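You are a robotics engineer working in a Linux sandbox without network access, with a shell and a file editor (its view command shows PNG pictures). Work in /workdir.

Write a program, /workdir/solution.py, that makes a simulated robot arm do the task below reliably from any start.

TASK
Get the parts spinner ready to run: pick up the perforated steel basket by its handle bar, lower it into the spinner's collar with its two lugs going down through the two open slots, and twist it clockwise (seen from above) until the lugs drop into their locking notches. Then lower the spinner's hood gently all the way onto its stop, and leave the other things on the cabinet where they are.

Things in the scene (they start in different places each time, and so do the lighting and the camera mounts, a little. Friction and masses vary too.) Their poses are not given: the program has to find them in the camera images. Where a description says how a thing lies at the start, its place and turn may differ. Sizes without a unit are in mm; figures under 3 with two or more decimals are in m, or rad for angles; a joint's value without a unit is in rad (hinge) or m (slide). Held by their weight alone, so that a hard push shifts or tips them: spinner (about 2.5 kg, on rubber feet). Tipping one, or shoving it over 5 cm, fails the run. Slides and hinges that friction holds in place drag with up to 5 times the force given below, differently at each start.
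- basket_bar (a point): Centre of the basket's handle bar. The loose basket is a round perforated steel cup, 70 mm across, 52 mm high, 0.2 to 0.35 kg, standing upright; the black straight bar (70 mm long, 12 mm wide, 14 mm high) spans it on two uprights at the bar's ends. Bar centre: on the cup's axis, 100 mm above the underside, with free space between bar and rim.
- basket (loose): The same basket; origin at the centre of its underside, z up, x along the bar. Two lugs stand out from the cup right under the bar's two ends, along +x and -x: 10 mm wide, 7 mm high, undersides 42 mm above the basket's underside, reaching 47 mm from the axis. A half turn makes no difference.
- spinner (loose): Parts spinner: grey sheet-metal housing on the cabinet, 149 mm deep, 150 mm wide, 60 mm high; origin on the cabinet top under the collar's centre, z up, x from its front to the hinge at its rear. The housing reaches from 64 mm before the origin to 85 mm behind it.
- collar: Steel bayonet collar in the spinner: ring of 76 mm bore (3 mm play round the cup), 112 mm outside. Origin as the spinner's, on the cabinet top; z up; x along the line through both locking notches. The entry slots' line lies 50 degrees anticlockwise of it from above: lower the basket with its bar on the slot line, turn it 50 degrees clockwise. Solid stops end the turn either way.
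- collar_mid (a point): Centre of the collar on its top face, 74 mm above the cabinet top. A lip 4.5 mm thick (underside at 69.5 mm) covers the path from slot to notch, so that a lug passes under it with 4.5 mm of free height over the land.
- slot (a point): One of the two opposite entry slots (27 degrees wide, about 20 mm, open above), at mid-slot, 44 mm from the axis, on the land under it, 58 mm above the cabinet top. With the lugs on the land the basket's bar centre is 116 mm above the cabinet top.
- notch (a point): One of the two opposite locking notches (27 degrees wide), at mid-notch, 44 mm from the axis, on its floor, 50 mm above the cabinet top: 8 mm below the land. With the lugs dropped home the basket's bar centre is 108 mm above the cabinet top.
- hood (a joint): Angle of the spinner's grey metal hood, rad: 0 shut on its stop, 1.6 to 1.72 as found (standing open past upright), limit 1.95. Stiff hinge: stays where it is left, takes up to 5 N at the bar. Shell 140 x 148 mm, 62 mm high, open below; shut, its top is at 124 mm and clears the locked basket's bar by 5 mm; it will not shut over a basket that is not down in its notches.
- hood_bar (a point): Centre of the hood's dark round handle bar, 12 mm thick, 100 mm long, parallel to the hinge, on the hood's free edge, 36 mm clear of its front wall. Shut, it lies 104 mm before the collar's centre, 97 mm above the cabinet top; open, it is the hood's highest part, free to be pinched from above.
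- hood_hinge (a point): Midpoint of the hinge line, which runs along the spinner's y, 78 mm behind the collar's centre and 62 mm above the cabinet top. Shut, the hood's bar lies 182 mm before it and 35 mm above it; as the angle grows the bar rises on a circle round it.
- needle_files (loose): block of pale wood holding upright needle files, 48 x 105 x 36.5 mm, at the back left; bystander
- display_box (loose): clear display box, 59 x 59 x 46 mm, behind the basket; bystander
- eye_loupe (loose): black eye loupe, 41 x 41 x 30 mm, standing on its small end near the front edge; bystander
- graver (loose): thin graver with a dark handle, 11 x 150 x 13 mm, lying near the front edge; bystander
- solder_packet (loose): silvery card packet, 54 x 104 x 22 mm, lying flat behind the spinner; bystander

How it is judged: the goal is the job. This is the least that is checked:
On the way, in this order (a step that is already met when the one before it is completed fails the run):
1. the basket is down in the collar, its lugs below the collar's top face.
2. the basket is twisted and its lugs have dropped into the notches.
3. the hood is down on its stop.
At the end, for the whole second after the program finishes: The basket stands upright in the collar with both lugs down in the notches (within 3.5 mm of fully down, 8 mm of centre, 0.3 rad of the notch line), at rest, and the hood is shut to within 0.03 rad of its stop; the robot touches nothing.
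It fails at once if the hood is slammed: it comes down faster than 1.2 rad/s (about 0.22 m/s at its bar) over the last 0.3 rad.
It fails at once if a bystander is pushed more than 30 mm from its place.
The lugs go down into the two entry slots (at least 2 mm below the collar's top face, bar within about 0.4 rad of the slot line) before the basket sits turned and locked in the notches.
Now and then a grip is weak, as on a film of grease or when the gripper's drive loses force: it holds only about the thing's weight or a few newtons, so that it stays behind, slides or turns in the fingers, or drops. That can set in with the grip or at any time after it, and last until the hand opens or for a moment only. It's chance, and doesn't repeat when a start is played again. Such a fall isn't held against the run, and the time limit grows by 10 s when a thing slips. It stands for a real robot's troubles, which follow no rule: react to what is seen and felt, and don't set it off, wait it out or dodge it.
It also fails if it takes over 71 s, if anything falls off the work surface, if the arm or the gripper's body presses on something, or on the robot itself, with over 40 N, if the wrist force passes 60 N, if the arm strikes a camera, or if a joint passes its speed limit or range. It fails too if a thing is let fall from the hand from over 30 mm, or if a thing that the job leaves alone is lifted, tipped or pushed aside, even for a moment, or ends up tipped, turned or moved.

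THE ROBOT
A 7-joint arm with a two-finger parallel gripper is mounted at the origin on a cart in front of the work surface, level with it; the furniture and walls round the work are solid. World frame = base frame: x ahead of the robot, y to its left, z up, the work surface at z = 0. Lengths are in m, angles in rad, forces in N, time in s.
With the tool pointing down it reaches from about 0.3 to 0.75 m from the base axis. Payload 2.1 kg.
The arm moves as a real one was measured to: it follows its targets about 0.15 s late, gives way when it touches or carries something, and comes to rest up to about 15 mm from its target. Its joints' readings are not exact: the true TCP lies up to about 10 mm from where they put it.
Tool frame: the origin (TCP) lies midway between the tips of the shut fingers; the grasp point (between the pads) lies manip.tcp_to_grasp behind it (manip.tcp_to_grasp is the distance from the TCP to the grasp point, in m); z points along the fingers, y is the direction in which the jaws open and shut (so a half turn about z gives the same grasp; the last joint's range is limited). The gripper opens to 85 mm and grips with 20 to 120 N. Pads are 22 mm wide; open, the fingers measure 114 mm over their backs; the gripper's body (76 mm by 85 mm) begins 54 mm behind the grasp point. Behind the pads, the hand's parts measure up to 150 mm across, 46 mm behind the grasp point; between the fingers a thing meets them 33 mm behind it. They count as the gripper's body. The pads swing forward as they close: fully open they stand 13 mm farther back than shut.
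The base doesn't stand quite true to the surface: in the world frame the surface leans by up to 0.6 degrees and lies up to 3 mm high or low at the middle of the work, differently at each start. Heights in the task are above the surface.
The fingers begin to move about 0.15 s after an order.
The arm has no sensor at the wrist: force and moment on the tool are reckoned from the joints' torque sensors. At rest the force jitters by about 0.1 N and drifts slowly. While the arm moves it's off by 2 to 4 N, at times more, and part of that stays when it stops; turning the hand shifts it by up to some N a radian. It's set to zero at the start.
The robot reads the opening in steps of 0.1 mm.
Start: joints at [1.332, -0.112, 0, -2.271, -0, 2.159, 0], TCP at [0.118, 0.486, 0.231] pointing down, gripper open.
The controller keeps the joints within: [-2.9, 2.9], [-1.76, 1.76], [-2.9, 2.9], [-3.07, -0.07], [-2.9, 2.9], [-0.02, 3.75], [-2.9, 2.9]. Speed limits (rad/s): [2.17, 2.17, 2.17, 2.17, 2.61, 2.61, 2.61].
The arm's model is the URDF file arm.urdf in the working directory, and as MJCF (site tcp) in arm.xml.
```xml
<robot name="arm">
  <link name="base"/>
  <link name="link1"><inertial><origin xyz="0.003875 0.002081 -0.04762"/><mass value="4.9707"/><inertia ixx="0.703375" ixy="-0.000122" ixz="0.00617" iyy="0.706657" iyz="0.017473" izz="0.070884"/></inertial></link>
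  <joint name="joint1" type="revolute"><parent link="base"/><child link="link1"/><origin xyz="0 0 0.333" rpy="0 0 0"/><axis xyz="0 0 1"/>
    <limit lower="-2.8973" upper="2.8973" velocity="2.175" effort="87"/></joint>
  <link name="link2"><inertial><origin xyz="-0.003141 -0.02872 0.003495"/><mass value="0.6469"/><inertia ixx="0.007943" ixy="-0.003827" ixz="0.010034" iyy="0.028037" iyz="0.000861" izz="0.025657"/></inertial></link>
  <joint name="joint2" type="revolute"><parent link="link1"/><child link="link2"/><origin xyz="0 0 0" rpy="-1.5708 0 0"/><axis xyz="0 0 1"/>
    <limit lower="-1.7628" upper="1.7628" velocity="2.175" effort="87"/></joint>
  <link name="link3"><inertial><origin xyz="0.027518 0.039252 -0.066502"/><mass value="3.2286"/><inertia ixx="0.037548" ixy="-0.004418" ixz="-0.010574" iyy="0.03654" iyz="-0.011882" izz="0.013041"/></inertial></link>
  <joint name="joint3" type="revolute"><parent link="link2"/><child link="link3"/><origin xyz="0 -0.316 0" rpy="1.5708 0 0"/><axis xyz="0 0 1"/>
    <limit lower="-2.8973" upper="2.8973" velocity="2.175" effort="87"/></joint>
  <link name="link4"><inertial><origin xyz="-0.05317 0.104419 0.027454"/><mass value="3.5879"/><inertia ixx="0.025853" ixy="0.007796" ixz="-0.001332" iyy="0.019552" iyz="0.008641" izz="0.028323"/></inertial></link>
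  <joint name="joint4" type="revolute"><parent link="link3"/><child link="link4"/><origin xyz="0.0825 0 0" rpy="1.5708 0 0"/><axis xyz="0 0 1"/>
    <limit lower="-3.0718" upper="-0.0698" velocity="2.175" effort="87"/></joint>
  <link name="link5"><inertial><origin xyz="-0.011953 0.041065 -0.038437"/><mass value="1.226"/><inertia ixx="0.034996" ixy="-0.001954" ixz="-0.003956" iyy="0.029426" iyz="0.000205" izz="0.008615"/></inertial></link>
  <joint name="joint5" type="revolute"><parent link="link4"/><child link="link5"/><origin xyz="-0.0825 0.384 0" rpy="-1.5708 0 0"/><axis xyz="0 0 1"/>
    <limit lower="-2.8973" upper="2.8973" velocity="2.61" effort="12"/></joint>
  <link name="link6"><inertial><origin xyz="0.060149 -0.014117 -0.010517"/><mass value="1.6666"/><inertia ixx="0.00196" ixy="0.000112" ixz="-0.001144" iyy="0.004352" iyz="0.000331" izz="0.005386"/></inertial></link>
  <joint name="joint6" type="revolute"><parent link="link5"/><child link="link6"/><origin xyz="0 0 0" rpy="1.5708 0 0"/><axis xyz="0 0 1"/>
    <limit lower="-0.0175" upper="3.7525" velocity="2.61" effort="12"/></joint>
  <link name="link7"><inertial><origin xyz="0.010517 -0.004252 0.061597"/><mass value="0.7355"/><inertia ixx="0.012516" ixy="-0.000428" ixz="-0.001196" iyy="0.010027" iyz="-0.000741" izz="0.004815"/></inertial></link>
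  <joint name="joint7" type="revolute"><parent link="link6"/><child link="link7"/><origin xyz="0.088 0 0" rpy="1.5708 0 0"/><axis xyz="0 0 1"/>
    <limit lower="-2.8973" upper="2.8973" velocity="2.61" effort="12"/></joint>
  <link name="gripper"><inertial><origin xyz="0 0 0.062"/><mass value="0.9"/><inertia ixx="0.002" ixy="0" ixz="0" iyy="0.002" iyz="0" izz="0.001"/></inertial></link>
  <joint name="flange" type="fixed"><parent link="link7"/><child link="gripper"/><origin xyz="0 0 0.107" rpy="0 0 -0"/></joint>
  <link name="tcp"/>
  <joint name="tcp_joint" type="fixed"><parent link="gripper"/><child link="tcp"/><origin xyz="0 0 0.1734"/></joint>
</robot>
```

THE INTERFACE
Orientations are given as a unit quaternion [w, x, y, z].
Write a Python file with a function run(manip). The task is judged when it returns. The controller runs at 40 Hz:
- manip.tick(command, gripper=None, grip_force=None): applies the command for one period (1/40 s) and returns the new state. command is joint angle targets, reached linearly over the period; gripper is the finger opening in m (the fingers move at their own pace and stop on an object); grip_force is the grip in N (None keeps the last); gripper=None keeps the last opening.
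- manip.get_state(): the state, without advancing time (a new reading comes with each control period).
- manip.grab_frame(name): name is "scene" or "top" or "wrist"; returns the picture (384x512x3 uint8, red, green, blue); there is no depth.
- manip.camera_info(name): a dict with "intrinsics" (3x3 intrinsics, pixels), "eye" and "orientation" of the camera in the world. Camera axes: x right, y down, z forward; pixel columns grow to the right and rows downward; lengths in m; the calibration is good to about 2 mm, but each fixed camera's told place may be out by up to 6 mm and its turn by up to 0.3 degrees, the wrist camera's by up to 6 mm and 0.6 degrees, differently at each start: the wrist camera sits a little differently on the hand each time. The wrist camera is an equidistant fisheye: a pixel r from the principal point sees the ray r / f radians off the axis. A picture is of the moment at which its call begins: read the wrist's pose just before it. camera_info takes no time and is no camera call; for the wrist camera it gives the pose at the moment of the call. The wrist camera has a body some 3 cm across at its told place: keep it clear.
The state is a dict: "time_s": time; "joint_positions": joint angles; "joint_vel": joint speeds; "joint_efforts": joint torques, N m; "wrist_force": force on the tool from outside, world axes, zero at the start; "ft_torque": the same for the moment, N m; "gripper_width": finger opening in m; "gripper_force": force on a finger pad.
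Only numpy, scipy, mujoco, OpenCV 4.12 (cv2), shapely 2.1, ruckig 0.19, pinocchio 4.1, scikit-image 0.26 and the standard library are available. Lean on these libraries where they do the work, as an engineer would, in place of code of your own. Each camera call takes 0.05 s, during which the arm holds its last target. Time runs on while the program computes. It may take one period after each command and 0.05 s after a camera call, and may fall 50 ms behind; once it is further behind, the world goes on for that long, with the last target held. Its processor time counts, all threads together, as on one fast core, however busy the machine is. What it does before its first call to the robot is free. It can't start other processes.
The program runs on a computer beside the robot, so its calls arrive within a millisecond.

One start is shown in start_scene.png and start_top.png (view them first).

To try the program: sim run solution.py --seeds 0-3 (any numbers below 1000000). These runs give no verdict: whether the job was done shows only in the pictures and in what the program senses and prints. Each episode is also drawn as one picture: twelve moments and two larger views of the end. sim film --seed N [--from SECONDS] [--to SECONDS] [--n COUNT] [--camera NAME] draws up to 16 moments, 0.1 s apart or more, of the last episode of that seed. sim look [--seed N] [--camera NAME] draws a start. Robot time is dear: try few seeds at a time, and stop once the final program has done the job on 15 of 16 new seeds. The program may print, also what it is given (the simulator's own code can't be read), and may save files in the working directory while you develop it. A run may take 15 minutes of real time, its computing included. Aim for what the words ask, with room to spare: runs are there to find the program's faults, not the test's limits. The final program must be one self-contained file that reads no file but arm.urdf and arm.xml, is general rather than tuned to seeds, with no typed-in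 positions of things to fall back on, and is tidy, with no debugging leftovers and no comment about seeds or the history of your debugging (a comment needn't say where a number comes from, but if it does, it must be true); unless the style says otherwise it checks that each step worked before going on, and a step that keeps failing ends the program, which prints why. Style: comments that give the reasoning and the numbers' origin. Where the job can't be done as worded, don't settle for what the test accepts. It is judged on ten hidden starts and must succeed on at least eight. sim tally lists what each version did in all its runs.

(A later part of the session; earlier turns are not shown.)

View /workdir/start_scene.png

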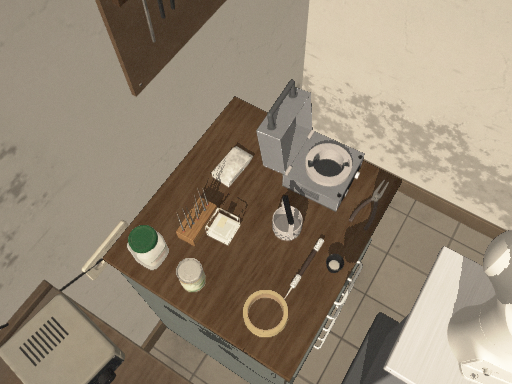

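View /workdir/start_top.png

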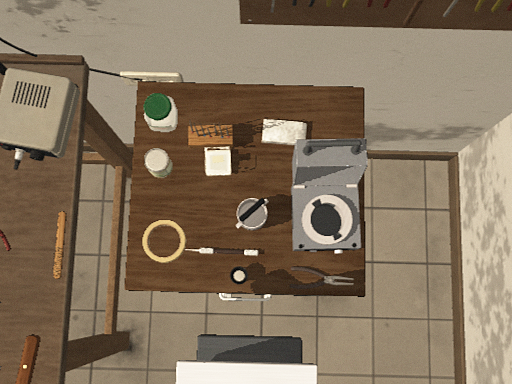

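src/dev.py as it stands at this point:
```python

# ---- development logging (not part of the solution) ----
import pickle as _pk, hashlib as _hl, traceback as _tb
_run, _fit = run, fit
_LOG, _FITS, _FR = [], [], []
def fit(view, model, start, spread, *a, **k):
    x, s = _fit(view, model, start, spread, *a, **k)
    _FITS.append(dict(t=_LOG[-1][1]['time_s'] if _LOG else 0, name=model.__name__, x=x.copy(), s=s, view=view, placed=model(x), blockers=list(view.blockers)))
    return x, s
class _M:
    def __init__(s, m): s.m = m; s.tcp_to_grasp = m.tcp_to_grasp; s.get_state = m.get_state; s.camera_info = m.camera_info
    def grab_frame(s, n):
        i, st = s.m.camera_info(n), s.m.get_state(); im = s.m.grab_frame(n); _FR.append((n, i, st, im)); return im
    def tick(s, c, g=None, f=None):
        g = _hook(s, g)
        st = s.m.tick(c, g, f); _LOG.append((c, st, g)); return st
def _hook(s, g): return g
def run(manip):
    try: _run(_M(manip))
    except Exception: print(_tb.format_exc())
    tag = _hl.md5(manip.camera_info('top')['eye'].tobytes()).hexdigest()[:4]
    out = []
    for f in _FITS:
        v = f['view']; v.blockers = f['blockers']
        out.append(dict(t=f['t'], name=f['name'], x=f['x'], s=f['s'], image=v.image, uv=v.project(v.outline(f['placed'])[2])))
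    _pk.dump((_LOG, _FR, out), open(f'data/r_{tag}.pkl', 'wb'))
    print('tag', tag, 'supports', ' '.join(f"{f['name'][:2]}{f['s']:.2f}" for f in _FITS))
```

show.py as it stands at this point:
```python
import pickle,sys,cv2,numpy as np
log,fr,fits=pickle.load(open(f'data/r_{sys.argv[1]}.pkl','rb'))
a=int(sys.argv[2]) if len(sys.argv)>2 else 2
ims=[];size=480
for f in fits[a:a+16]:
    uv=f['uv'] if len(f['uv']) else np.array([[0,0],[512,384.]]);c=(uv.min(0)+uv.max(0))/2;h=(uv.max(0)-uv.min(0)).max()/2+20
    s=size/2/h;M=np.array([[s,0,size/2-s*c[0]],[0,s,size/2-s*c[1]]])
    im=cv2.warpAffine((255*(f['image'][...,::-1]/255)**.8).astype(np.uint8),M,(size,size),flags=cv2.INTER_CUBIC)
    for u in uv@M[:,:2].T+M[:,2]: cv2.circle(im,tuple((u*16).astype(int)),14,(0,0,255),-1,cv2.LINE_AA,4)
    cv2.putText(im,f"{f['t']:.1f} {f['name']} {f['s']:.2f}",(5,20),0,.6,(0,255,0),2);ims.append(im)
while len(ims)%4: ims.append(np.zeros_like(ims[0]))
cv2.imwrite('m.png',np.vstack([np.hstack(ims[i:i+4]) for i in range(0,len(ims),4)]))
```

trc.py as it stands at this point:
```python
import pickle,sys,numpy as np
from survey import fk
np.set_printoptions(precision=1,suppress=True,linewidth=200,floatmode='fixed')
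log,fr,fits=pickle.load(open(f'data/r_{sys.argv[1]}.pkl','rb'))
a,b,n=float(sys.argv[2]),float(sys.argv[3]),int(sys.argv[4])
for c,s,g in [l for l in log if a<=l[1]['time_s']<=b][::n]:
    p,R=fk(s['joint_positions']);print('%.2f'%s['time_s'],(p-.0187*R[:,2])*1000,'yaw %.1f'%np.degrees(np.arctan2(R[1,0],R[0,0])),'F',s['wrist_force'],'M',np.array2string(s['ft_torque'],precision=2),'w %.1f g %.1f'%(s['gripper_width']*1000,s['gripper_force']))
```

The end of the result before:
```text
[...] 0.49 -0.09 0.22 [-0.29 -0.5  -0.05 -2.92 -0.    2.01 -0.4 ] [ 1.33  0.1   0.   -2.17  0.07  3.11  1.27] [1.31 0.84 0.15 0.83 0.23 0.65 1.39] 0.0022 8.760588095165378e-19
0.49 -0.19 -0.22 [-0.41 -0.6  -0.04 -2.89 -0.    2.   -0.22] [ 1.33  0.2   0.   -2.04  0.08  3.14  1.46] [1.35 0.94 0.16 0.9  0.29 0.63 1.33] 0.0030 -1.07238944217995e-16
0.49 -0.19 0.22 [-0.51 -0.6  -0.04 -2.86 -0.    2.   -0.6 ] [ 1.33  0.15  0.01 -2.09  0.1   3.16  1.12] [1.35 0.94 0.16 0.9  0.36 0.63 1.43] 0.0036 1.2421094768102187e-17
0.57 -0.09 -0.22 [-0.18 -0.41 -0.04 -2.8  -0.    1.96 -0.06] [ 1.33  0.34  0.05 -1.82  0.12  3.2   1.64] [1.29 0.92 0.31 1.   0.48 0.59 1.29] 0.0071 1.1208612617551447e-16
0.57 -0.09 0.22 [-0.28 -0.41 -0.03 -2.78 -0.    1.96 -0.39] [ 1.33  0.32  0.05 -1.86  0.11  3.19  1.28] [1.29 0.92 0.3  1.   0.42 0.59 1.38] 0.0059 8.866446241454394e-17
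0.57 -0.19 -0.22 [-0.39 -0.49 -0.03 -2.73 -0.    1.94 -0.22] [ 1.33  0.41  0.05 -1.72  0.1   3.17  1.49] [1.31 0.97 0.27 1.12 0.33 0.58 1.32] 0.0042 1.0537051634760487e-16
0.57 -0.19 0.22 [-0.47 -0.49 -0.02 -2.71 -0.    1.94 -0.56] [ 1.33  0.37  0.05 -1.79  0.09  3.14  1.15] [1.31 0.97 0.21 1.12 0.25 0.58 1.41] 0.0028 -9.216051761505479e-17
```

```bash
cd /workdir; sim run dev.py --seeds 5-10 | grep -v "^ *\[ *-\?0\. "
```

```text
seed 5: ran (31.34 s, 0.29 s of it while the program computed)
  peaks (forces smoothed over 0.04 s; joint_speed as a share of its limit): {'wrist_N': 24.05, 'joint_speed': 0.61}
  printed:
    first 0.9368191721132898 0.577293118466582
    held [ 0.0006  0.0003 -0.0002 -0.0023  0.     -0.0033] 0.8904761904761904
    held [-0.0002  0.0002 -0.0003 -0.0009  0.0014 -0.0002] 0.8
    down True [ 0.0016 -0.0005  0.0136  0.0007 -0.0015 -0.0046]
    down True [ 0.0001  0.      0.0058 -0.8752  0.0001  0.0025]
     16.7 s  twisted; the lugs went down 7.7 mm
    seen [ 0.001  -0.0047  0.0002 -0.8844 -0.0031  0.0017]
     18.4 s  the basket is locked
    hood [ 0.0024 -0.0059 -0.0001  0.0014  0.0002  0.0006  0.     -0.0695] 1.5904834526850296 0.7105263157894737
    stop -0.0280754453896358 16.217761782306127 6.725608622313039
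    hood [ 0.0024  0.0046  0.0003 -0.     -0.0017  0.0003  0.     -0.0198] -0.01984599828670365 0.8122448979591836
     29.9 s  the hood is shut
    [[ 1.6  1.6  1.5  1.4  1.3  1.1  0.9  0.8  0.6  0.4  0.2  0.1  0.1  0. ]
     [ 0.2 -0.6 -1.1 -0.3  1.4  2.7  3.3  3.6  2.3  1.6  1.   0.8  0.7  0.7]]
    tag 052b supports sp0.94 sp0.20 mo0.69 sp0.84 ba0.96 ba0.96 ba0.96 ba0.96 ba0.96 ba0.96 mo0.89 mo0.88 mo0.89 mo0.78 mo0.78 mo0.80 sp0.86 ba0.77 ba0.77 ba0.77 sp0.85 ho0.71 ho0.81
seed 6: ran (33.02 s, 0.3 s of it while the program computed)
  peaks (forces smoothed over 0.04 s; joint_speed as a share of its limit): {'wrist_N': 24.41, 'joint_speed': 0.62}
  printed:
    first 0.9109311740890689 0.5376754648944588
    held [-0.0001  0.     -0.0001 -0.0006 -0.001  -0.0023] 0.8657407407407407
    held [ 0.0001  0.0002 -0.0002  0.0004  0.0006 -0.0013] 0.7546296296296297
    down True [ 0.0018 -0.0001  0.0144  0.0013 -0.0008 -0.0042]
    down True [-0.0005  0.0001  0.0066 -0.8756  0.0014  0.0037]
     18.2 s  twisted; the lugs went down 7.8 mm
    seen [-0.0012 -0.0022  0.0065 -0.8799 -0.0029  0.001 ]
     19.9 s  the basket is locked
    hood [ 0.     -0.007  -0.0004  0.0018 -0.0002  0.0003  0.      0.0614] 1.7214388351387824 0.6852589641434262
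    stop -0.009974194954832288 14.763528632847157 6.445831981450174
    hood [ 0.0022  0.0048 -0.0006  0.0041 -0.003   0.0007  0.     -0.0204] -0.020447334550403783 0.7665369649805448
     31.6 s  the hood is shut
    [[ 1.7  1.7  1.7  1.5  1.4  1.2  1.   0.9  0.7  0.5  0.3  0.2  0.1  0.1  0. ]
     [ 0.2 -1.2 -0.7 -0.7  0.7  1.5  2.5  3.3  3.5  2.2  1.   0.2 -0.1 -0.4 -0.6]]
    tag 78a7 supports sp0.91 sp0.28 mo0.67 sp0.85 ba0.88 ba0.95 ba0.94 ba0.92 ba0.91 ba0.91 mo0.87 mo0.86 mo0.86 mo0.75 mo0.75 mo0.75 sp0.88 ba0.71 ba0.92 ba0.90 sp0.84 ho0.69 ho0.77
seed 7: ran (30.88 s, 0.28 s of it while the program computed)
  peaks (forces smoothed over 0.04 s; joint_speed as a share of its limit): {'wrist_N': 25.73, 'joint_speed': 0.61}
  printed:
    first 0.9149797570850202 0.5440322501715449
    held [-0.      0.0004  0.      0.0033  0.0021 -0.0032] 0.8482142857142857
    held [ 0.0005  0.0001 -0.0013  0.0006 -0.0004 -0.0028] 0.7276785714285714
    down True [ 0.0016 -0.0006  0.0136  0.0022 -0.0023 -0.0046]
    down True [-0.0005  0.0005  0.0059 -0.8743 -0.0004  0.0048]
     16.1 s  twisted; the lugs went down 7.8 mm
    seen [-0.001  -0.0009  0.0063 -0.8686  0.0003  0.0013]
     17.9 s  the basket is locked
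    hood [ 0.0006 -0.007  -0.0007 -0.0039 -0.0007  0.0005  0.     -0.0296] 1.630359879903615 0.6396761133603239
    stop -0.023238148878263976 17.851504229298442 7.670131413214313
    hood [ 0.0018  0.0047  0.0004  0.0021 -0.0051  0.0004  0.     -0.0201] -0.020100721390514026 0.8387096774193549
     29.5 s  the hood is shut
    [[ 1.6  1.6  1.6  1.5  1.3  1.1  1.   0.8  0.6  0.4  0.2  0.1  0.1  0.  -0. ]
    tag 617b supports sp0.91 sp0.44 mo0.63 sp0.83 ba0.90 ba0.90 ba0.90 ba0.92 ba0.91 ba0.91 mo0.85 mo0.84 mo0.85 mo0.73 mo0.71 mo0.70 sp0.86 ba0.72 ba0.93 ba0.93 sp0.82 ho0.64 ho0.84
seed 8: ran (34.88 s, 0.31 s of it while the program computed)
  peaks (forces smoothed over 0.04 s; joint_speed as a share of its limit): {'wrist_N': 22.69, 'joint_speed': 0.62}
  printed:
    first 0.902834008097166 0.5410052434953732
    held [-0.0008  0.0001 -0.0002 -0.0018  0.0004 -0.0053] 0.8362831858407079
    held [ 0.0001  0.0002 -0.0004 -0.0023  0.0001 -0.0012] 0.7709251101321586
    down True [ 0.0013 -0.001   0.014   0.0004 -0.0023 -0.0047]
    down True [-0.0002 -0.0007  0.0061 -0.873  -0.0029  0.0043]
     20.0 s  twisted; the lugs went down 7.9 mm
    seen [-0.0016 -0.0017  0.0063 -0.8736 -0.0032  0.0012]
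     21.8 s  the basket is locked
    hood [ 0.0044 -0.0052 -0.0007 -0.0026 -0.0013  0.0009  0.      0.0296] 1.6896229260372335 0.748
    stop -0.025221033604808263 13.83539414183098 4.654009971442362
    hood [ 0.0029  0.0049  0.0005  0.0031 -0.0029 -0.      0.     -0.0196] -0.01963354616445445 0.7051792828685259
     33.5 s  the hood is shut
    [[ 1.7  1.7  1.6  1.5  1.4  1.2  1.   0.9  0.7  0.5  0.3  0.2  0.1  0.1 -0. ]
     [ 0.2 -0.9 -1.2 -0.6  1.3  2.4  2.9  3.7  2.8  1.8  1.1  0.7  0.6  0.5  0.5]]
    tag f24b supports sp0.90 sp0.30 mo0.75 sp0.86 ba0.78 ba0.78 ba0.94 ba0.76 ba0.78 ba0.94 mo0.83 mo0.83 mo0.84 mo0.76 mo0.76 mo0.77 sp0.89 ba0.70 ba0.69 ba0.92 sp0.84 ho0.75 ho0.71
seed 9: ran (31.31 s, 0.28 s of it while the program computed)
  peaks (forces smoothed over 0.04 s; joint_speed as a share of its limit): {'wrist_N': 23.18, 'joint_speed': 0.69}
  printed:
    first 0.9637096774193549 0.6105847519393361
    held [-0.0003  0.0002 -0.0003 -0.0008  0.0001 -0.003 ] 0.8703703703703703
    held [ 0.0001  0.0001 -0.0001  0.      0.0002 -0.0015] 0.6990740740740741
    down True [ 0.0015 -0.      0.0142  0.0008 -0.0004 -0.003 ]
    down True [-0.0002 -0.0003  0.0062 -0.874  -0.0012  0.0033]
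     16.3 s  twisted; the lugs went down 8.0 mm
    seen [-0.0012 -0.002   0.0073 -0.8775 -0.0046 -0.0014]
     18.0 s  the basket is locked
    hood [ 0.0035 -0.0046 -0.0005 -0.0032 -0.0012  0.0007  0.      0.0192] 1.6792335623050458 0.72
    stop -0.013751978835618683 14.49716967463758 7.196916621830472
    hood [ 0.0023  0.0068  0.0004  0.001  -0.0031 -0.      0.     -0.0103] -0.010253283120422318 0.8223938223938224
     29.9 s  the hood is shut
    [[ 1.7  1.7  1.6  1.5  1.4  1.2  1.   0.9  0.7  0.5  0.3  0.2  0.1  0.1 -0. ]
     [ 0.3 -0.4 -1.5 -0.5  1.   2.2  3.   4.3  3.6  2.5  1.6  1.1  0.8  0.7  0.6]]
    tag a5f4 supports sp0.96 sp0.31 mo0.65 sp0.92 ba0.94 ba0.94 ba0.93 ba0.91 ba0.91 ba0.91 mo0.86 mo0.87 mo0.85 mo0.69 mo0.70 mo0.69 sp0.82 ba0.66 ba0.86 ba0.89 sp0.80 ho0.72 ho0.82
seed 10: ran (30.68 s, 0.28 s of it while the program computed)
  peaks (forces smoothed over 0.04 s; joint_speed as a share of its limit): {'wrist_N': 18.92, 'joint_speed': 0.65}
  printed:
    first 0.9327548806941431 0.6114327874617649
    held [-0.0007 -0.     -0.0002  0.002   0.     -0.0015] 0.8820960698689956
    held [-0.0003  0.0002  0.      0.0003  0.0008  0.0019] 0.7379912663755459
    down True [ 0.0019  0.0008  0.0147  0.0012  0.001  -0.0047]
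    down True [-0.0012  0.0013  0.0066 -0.876   0.004   0.005 ]
     16.0 s  twisted; the lugs went down 8.1 mm
    seen [-0.0012 -0.0012  0.0056 -0.8815  0.0052  0.0041]
     17.7 s  the basket is locked
    hood [ 0.0005 -0.0049 -0.0008 -0.005  -0.0002  0.0007  0.      0.0031] 1.6631391488941274 0.6720647773279352
    stop -0.0024609547043640267 12.079225274077748 4.267121594479612
    hood [ 0.0021  0.0067 -0.0021 -0.0004 -0.0009  0.0014  0.     -0.0031] -0.0030688087721196153 0.7915057915057915
     29.3 s  the hood is shut
    [[ 1.7  1.7  1.6  1.5  1.3  1.2  1.   0.8  0.7  0.5  0.3  0.2  0.1  0. ]
     [ 0.5 -0.3 -0.6  0.1  1.2  2.6  3.6  4.7  3.8  2.6  1.5  0.8  0.5  0.3]]
    tag 623d supports sp0.93 sp0.30 mo0.67 sp0.88 ba0.91 ba0.91 ba0.90 ba0.92 ba0.91 ba0.91 mo0.88 mo0.88 mo0.88 mo0.73 mo0.74 mo0.73 sp0.87 ba0.74 ba0.91 ba0.91 sp0.86 ho0.67 ho0.79
seed 5 drawn, picture: /workdir/pics/film_15_5.png
seed 6 drawn, picture: /workdir/pics/film_15_6.png
seed 7 drawn, picture: /workdir/pics/film_15_7.png
seed 8 drawn, picture: /workdir/pics/film_15_8.png
seed 9 drawn, picture: /workdir/pics/film_15_9.png
seed 10 drawn, picture: /workdir/pics/film_15_10.png
6 run
```

View /workdir/pics/film_15_8.png

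```bash
cd /workdir; python show.py 052b 8; python trc.py f24b 2 16 10; python trc.py 052b 12.4 14.4 2
```

View /workdir/m.png

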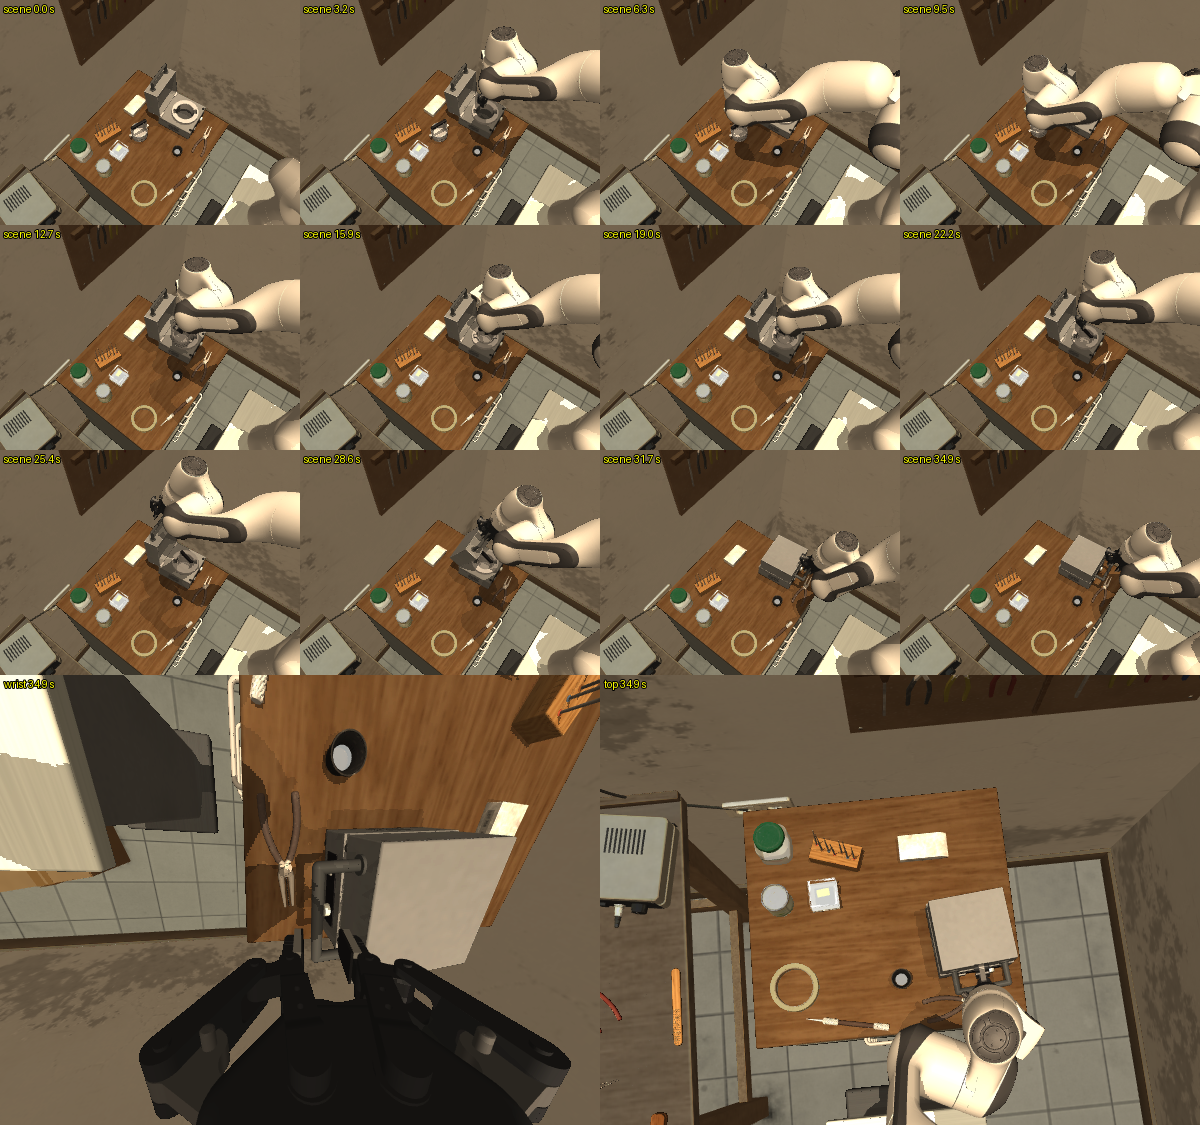

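```text
2.01 [375.6  25.5 206.5] yaw 26.1 F [-1.8  5.4  0.2] M [-0.02  0.09 -0.44] w 85.0 g 0.0
2.26 [430.4 -73.7 199.1] yaw 15.2 F [-1.7  5.2 -0.4] M [-0.06  0.03 -0.38] w 85.0 g 0.0
2.51 [ 470.4 -150.3  192.9] yaw 7.1 F [-0.2  4.0 -1.1] M [-0.23 -0.05 -0.39] w 85.0 g 0.0
2.76 [ 478.0 -166.7  190.1] yaw 5.3 F [-2.1  4.2  0.6] M [ 0.03  0.12 -0.19] w 85.0 g 0.0
3.06 [ 478.0 -166.6  190.1] yaw 4.7 F [-1.5  4.1  0.6] M [ 0.00  0.16 -0.27] w 79.4 g 0.0
3.31 [ 478.1 -154.1  187.6] yaw -5.0 F [-0.2  4.6 -1.9] M [-0.17 -0.03 -0.31] w 60.0 g 0.0
3.56 [ 478.1 -127.2  184.8] yaw -23.5 F [ 0.6  5.7 -0.9] M [-0.03  0.06 -0.29] w 60.0 g 0.0
3.81 [ 476.9 -102.0  182.3] yaw -41.9 F [ 0.2  6.7 -0.3] M [ 0.04  0.10 -0.11] w 60.0 g 0.0
4.06 [476.2 -75.7 178.9] yaw -60.3 F [ 0.1  7.4 -0.8] M [0.03 0.10 0.05] w 60.0 g 0.0
4.31 [475.7 -49.3 175.6] yaw -78.8 F [5.3 7.2 0.7] M [ 0.15  0.05 -0.15] w 60.0 g 0.0
4.56 [475.0 -23.1 172.5] yaw -97.4 F [3.8 7.7 0.2] M [0.15 0.02 0.21] w 60.0 g 0.0
4.81 [474.3  -4.5 170.5] yaw -110.6 F [ 5.9  7.8 -0.5] M [0.18 0.06 0.25] w 60.0 g 0.0
5.06 [474.3  -2.7 170.4] yaw -112.2 F [5.9 6.2 0.2] M [0.13 0.00 0.22] w 60.0 g 0.0
5.31 [489.0  -0.4 170.9] yaw -112.1 F [ 3.7  5.5 -1.1] M [0.04 0.27 0.18] w 60.0 g 0.0
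5.56 [544.4   5.2 170.7] yaw -112.3 F [ 5.4  7.9 -1.9] M [0.03 0.14 0.40] w 60.0 g 0.0
5.81 [585.3   8.8 168.6] yaw -112.5 F [ 6.4  6.3 -0.3] M [ 0.12 -0.12  0.24] w 60.0 g 0.0
6.06 [587.7   9.1 169.1] yaw -112.5 F [ 4.1  5.2 -0.5] M [0.12 0.07 0.21] w 60.0 g 0.0
6.36 [588.0   9.1 168.8] yaw -112.5 F [5.3 5.8 0.3] M [0.14 0.03 0.17] w 50.5 g 0.0
6.61 [590.7   4.7 148.3] yaw -110.6 F [ 4.6  5.9 -1.2] M [0.05 0.09 0.25] w 40.0 g 0.0
6.86 [593.1   3.2 140.0] yaw -109.7 F [ 6.0  6.8 -0.3] M [0.12 0.05 0.21] w 40.0 g 0.0
7.16 [593.6   2.4 140.0] yaw -109.6 F [ 5.7  7.5 -0.4] M [0.10 0.09 0.27] w 40.0 g 0.0
7.41 [593.3   2.0 123.1] yaw -109.5 F [4.1 5.3 2.0] M [ 0.26 -0.13  0.16] w 40.0 g 0.0
7.66 [593.7   2.9 103.6] yaw -109.3 F [5.3 8.7 0.5] M [ 0.21 -0.03  0.35] w 40.0 g 0.0
7.91 [593.8   3.6 100.6] yaw -109.4 F [4.9 7.5 1.0] M [ 0.20 -0.02  0.30] w 40.0 g 0.0
8.16 [593.8   3.6 100.6] yaw -109.4 F [5.0 7.1 1.1] M [ 0.23 -0.05  0.30] w 26.7 g 0.0
8.41 [593.8   3.6 100.5] yaw -109.4 F [4.6 6.9 0.6] M [ 0.15 -0.07  0.29] w 11.0 g 60.4
8.66 [594.5   3.6 103.8] yaw -109.4 F [ 5.1  7.2 -2.9] M [0.14 0.05 0.25] w 11.0 g 60.1
8.91 [594.3   3.5 115.8] yaw -109.4 F [ 5.3  9.2 -3.3] M [0.06 0.19 0.42] w 11.0 g 60.1
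9.21 [593.5   3.5 115.8] yaw -109.4 F [ 6.5  7.9 -3.8] M [0.08 0.14 0.26] w 11.0 g 60.1
9.46 [593.6   3.3 132.9] yaw -109.4 F [ 4.0  7.9 -5.2] M [0.09 0.15 0.37] w 11.0 g 60.1
9.71 [593.6   3.1 180.0] yaw -109.5 F [ 5.6  6.3 -0.8] M [0.14 0.04 0.18] w 11.0 g 60.1
9.96 [592.7   3.3 190.4] yaw -109.5 F [ 5.4  8.1 -2.6] M [0.13 0.10 0.32] w 11.0 g 60.1
10.21 [585.3   2.6 189.2] yaw -109.5 F [ 6.8  7.5 -2.5] M [ 0.18 -0.20  0.29] w 11.0 g 60.1
10.46 [537.1  -2.4 190.8] yaw -109.7 F [ 6.2  7.6 -2.3] M [ 0.16 -0.03  0.27] w 11.0 g 60.1
10.71 [483.6  -7.3 192.2] yaw -109.6 F [ 4.6  6.6 -2.8] M [0.09 0.30 0.16] w 11.0 g 60.1
10.96 [475.1  -8.0 191.0] yaw -109.4 F [ 6.4  6.4 -2.4] M [0.12 0.03 0.16] w 11.0 g 60.1
11.21 [476.7 -11.0 190.5] yaw -106.8 F [ 5.4  9.7 -2.7] M [ 0.18 -0.03  0.37] w 11.0 g 60.1
11.46 [476.7 -28.2 191.0] yaw -92.3 F [ 4.1  8.5 -3.8] M [0.05 0.16 0.19] w 11.0 g 60.1
11.71 [477.7 -49.1 190.9] yaw -73.6 F [ 2.9  9.5 -2.7] M [0.09 0.10 0.05] w 11.0 g 60.1
11.96 [478.3 -69.5 190.7] yaw -55.2 F [ 2.7  9.1 -2.9] M [ 0.06  0.10 -0.19] w 11.0 g 60.1
12.21 [478.9 -90.8 191.1] yaw -36.8 F [ 1.2 10.1 -2.1] M [ 0.10  0.11 -0.37] w 11.0 g 60.1
12.46 [ 479.7 -111.8  191.0] yaw -18.2 F [ 0.1  7.9 -2.5] M [ 0.02  0.10 -0.39] w 11.0 g 60.1
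12.71 [ 480.6 -132.8  190.9] yaw 0.4 F [-0.2  6.4 -3.5] M [-0.04  0.01 -0.43] w 11.0 g 60.1
12.96 [ 481.5 -153.8  190.9] yaw 19.1 F [-0.0  5.1 -4.3] M [-0.05 -0.08 -0.43] w 11.0 g 60.1
13.21 [ 482.0 -169.8  190.9] yaw 33.1 F [-0.7  4.7 -4.7] M [-0.10 -0.12 -0.43] w 11.0 g 60.1
13.46 [ 482.2 -172.1  190.8] yaw 35.3 F [-0.2  3.5 -3.2] M [-0.04 -0.01 -0.31] w 11.0 g 60.1
13.76 [ 481.7 -171.9  189.4] yaw 35.3 F [-1.0  3.8 -2.2] M [-0.02  0.07 -0.34] w 11.0 g 60.1
14.01 [ 481.5 -171.5  183.4] yaw 35.5 F [-0.5  4.4 -3.1] M [-0.02  0.05 -0.38] w 11.0 g 60.1
14.26 [ 482.2 -171.6  183.6] yaw 35.7 F [-0.8  4.3 -2.9] M [-0.04 -0.02 -0.38] w 11.0 g 60.1
14.51 [ 481.9 -172.2  178.4] yaw 35.8 F [-0.3  4.0 -2.1] M [-0.01  0.09 -0.36] w 11.0 g 60.1
14.76 [ 481.9 -172.2  169.0] yaw 35.9 F [-0.0  2.2 -2.6] M [ 0.01  0.04 -0.18] w 11.0 g 60.1
15.01 [ 482.0 -172.2  160.5] yaw 35.9 F [-2.2  3.6 -2.4] M [-0.01  0.06 -0.33] w 11.0 g 60.1
15.26 [ 482.0 -172.1  151.7] yaw 35.9 F [-0.4  3.9 -0.1] M [-0.01  0.25 -0.34] w 11.0 g 60.1
15.51 [ 482.1 -172.0  143.0] yaw 35.9 F [-1.2  4.3 -2.2] M [-0.01  0.06 -0.37] w 11.0 g 60.1
15.76 [ 482.1 -172.1  134.3] yaw 35.9 F [-0.7  3.3 -2.4] M [-0.01  0.05 -0.29] w 11.0 g 60.1
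12.41 [ 489.3 -129.1  133.2] yaw 26.7 F [ 2.6 -1.1 -2.1] M [-0.27 -0.67 -0.08] w 11.0 g 59.7
12.46 [ 489.3 -129.1  131.5] yaw 26.7 F [ 3.1 -1.3 -2.7] M [-0.46 -0.93 -0.06] w 11.0 g 59.7
12.51 [ 489.3 -129.1  129.7] yaw 26.7 F [ 2.0 -0.7 -2.0] M [-0.15 -0.52 -0.10] w 11.0 g 59.7
12.56 [ 489.3 -129.1  128.0] yaw 26.7 F [ 1.1 -1.3 -1.5] M [-0.31 -0.06  0.14] w 11.0 g 59.7
12.61 [ 489.3 -129.0  126.2] yaw 26.7 F [ 1.5 -1.6 -0.2] M [-0.30  0.06  0.18] w 11.0 g 59.7
12.66 [ 489.3 -129.0  124.5] yaw 26.7 F [ 1.9 -1.9 -0.6] M [-0.41 -0.21  0.14] w 11.0 g 59.7
12.71 [ 489.3 -129.0  122.7] yaw 26.7 F [ 1.8 -1.9 -1.4] M [-0.48 -0.29  0.14] w 11.0 g 59.7
12.76 [ 489.3 -129.0  121.0] yaw 26.7 F [ 1.1 -0.8 -1.1] M [-0.11  0.07  0.06] w 11.0 g 59.7
12.81 [ 489.3 -129.0  119.2] yaw 26.7 F [ 1.1 -0.7 -0.0] M [0.02 0.17 0.02] w 11.0 g 59.7
12.86 [ 489.3 -129.0  117.5] yaw 26.7 F [ 1.9 -0.6 -1.0] M [ 0.01 -0.24 -0.11] w 11.0 g 59.7
12.91 [ 489.3 -129.0  115.8] yaw 26.7 F [ 2.6 -0.9 -1.6] M [-0.16 -0.47 -0.08] w 11.0 g 59.7
12.96 [ 489.9 -129.1  115.1] yaw 26.7 F [ 3.5 -1.3  1.2] M [-0.15 -0.79 -0.12] w 11.0 g 59.9
13.01 [ 490.4 -129.3  115.1] yaw 26.7 F [ 0.8 -0.6  5.4] M [ 0.03 -0.07 -0.12] w 11.0 g 60.7
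13.06 [ 490.3 -129.3  115.1] yaw 26.7 F [ 0.7 -0.7  6.0] M [-0.05 -0.05 -0.09] w 11.0 g 60.8
13.11 [ 490.4 -129.3  115.2] yaw 26.7 F [ 1.3 -0.8 -0.7] M [-0.12 -0.33 -0.02] w 11.0 g 60.0
13.16 [ 490.3 -129.2  115.1] yaw 26.7 F [ 1.2 -1.2  4.0] M [-0.31 -0.28  0.04] w 11.0 g 60.7
13.21 [ 490.3 -129.2  115.1] yaw 26.7 F [ 1.3 -1.1  3.6] M [-0.23 -0.32  0.01] w 11.0 g 60.5
13.26 [ 490.4 -129.2  115.2] yaw 26.7 F [ 1.6 -1.3  2.2] M [-0.34 -0.42  0.04] w 11.0 g 60.5
13.31 [ 490.3 -129.1  115.2] yaw 26.7 F [ 2.8 -1.7 -0.1] M [-0.44 -0.78  0.03] w 11.0 g 60.0
13.36 [ 490.3 -129.1  115.2] yaw 26.7 F [ 3.1 -1.7 -1.2] M [-0.50 -0.91  0.03] w 11.0 g 59.9
13.41 [ 490.2 -129.1  115.3] yaw 26.7 F [ 2.7 -1.7 -1.5] M [-0.54 -0.78  0.07] w 11.0 g 59.9
13.46 [ 490.0 -129.2  115.3] yaw 26.7 F [ 2.7 -1.8 -1.5] M [-0.57 -0.83  0.07] w 11.0 g 59.9
13.51 [ 489.9 -129.2  115.3] yaw 26.7 F [ 2.4 -1.8 -1.4] M [-0.56 -0.83  0.09] w 11.0 g 59.9
13.56 [ 489.9 -129.3  115.3] yaw 26.7 F [ 2.6 -1.6 -1.6] M [-0.53 -0.87  0.05] w 11.0 g 59.9
13.61 [ 489.9 -129.4  115.3] yaw 26.7 F [ 2.8 -1.6 -1.9] M [-0.53 -0.87  0.03] w 11.0 g 59.9
13.66 [ 489.8 -129.4  115.4] yaw 26.7 F [ 2.9 -1.7 -2.1] M [-0.59 -0.90  0.05] w 11.0 g 59.8
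13.71 [ 489.7 -129.4  115.4] yaw 26.7 F [ 2.6 -1.6 -2.4] M [-0.55 -0.89  0.04] w 11.0 g 59.8
13.76 [ 489.5 -129.4  115.5] yaw 26.6 F [ 3.1 -1.9 -2.7] M [-0.67 -1.02  0.05] w 11.0 g 59.8
13.81 [ 489.3 -129.3  115.5] yaw 26.6 F [ 3.5 -1.6 -3.2] M [-0.58 -1.18 -0.07] w 11.0 g 59.8
13.86 [ 489.1 -129.3  115.6] yaw 26.6 F [ 3.5 -1.8 -3.3] M [-0.63 -1.18 -0.03] w 11.0 g 59.7
13.91 [ 488.9 -129.3  115.6] yaw 26.6 F [ 3.4 -1.8 -2.8] M [-0.60 -1.07 -0.02] w 11.0 g 59.7
13.96 [ 488.8 -129.2  115.7] yaw 26.6 F [ 3.2 -1.6 -2.6] M [-0.55 -0.91 -0.04] w 11.0 g 59.7
14.01 [ 488.8 -129.2  115.7] yaw 26.6 F [ 3.4 -1.6 -2.3] M [-0.50 -0.93 -0.06] w 11.0 g 59.7
14.06 [ 488.8 -129.3  115.9] yaw 26.6 F [ 3.2 -2.0 -2.5] M [-0.63 -0.90  0.05] w 11.0 g 59.7
14.11 [ 488.9 -129.3  116.0] yaw 26.6 F [ 2.9 -1.7 -2.7] M [-0.55 -0.86  0.01] w 11.0 g 59.7
14.16 [ 488.9 -129.3  116.2] yaw 26.6 F [ 3.0 -1.6 -3.0] M [-0.55 -0.92 -0.01] w 11.0 g 59.7
14.21 [ 489.0 -129.4  116.4] yaw 26.6 F [ 3.2 -1.5 -2.5] M [-0.50 -0.93 -0.07] w 11.0 g 59.7
14.26 [ 489.1 -129.4  116.5] yaw 26.6 F [ 3.2 -1.3 -2.7] M [-0.44 -1.00 -0.09] w 11.0 g 59.7
14.31 [ 489.1 -129.4  116.5] yaw 26.6 F [ 3.5 -1.3 -3.1] M [-0.47 -1.09 -0.11] w 11.0 g 59.7
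14.36 [ 489.1 -129.4  116.5] yaw 26.4 F [ 2.7 -1.2 -3.3] M [-0.46 -0.92 -0.05] w 11.0 g 59.7
```

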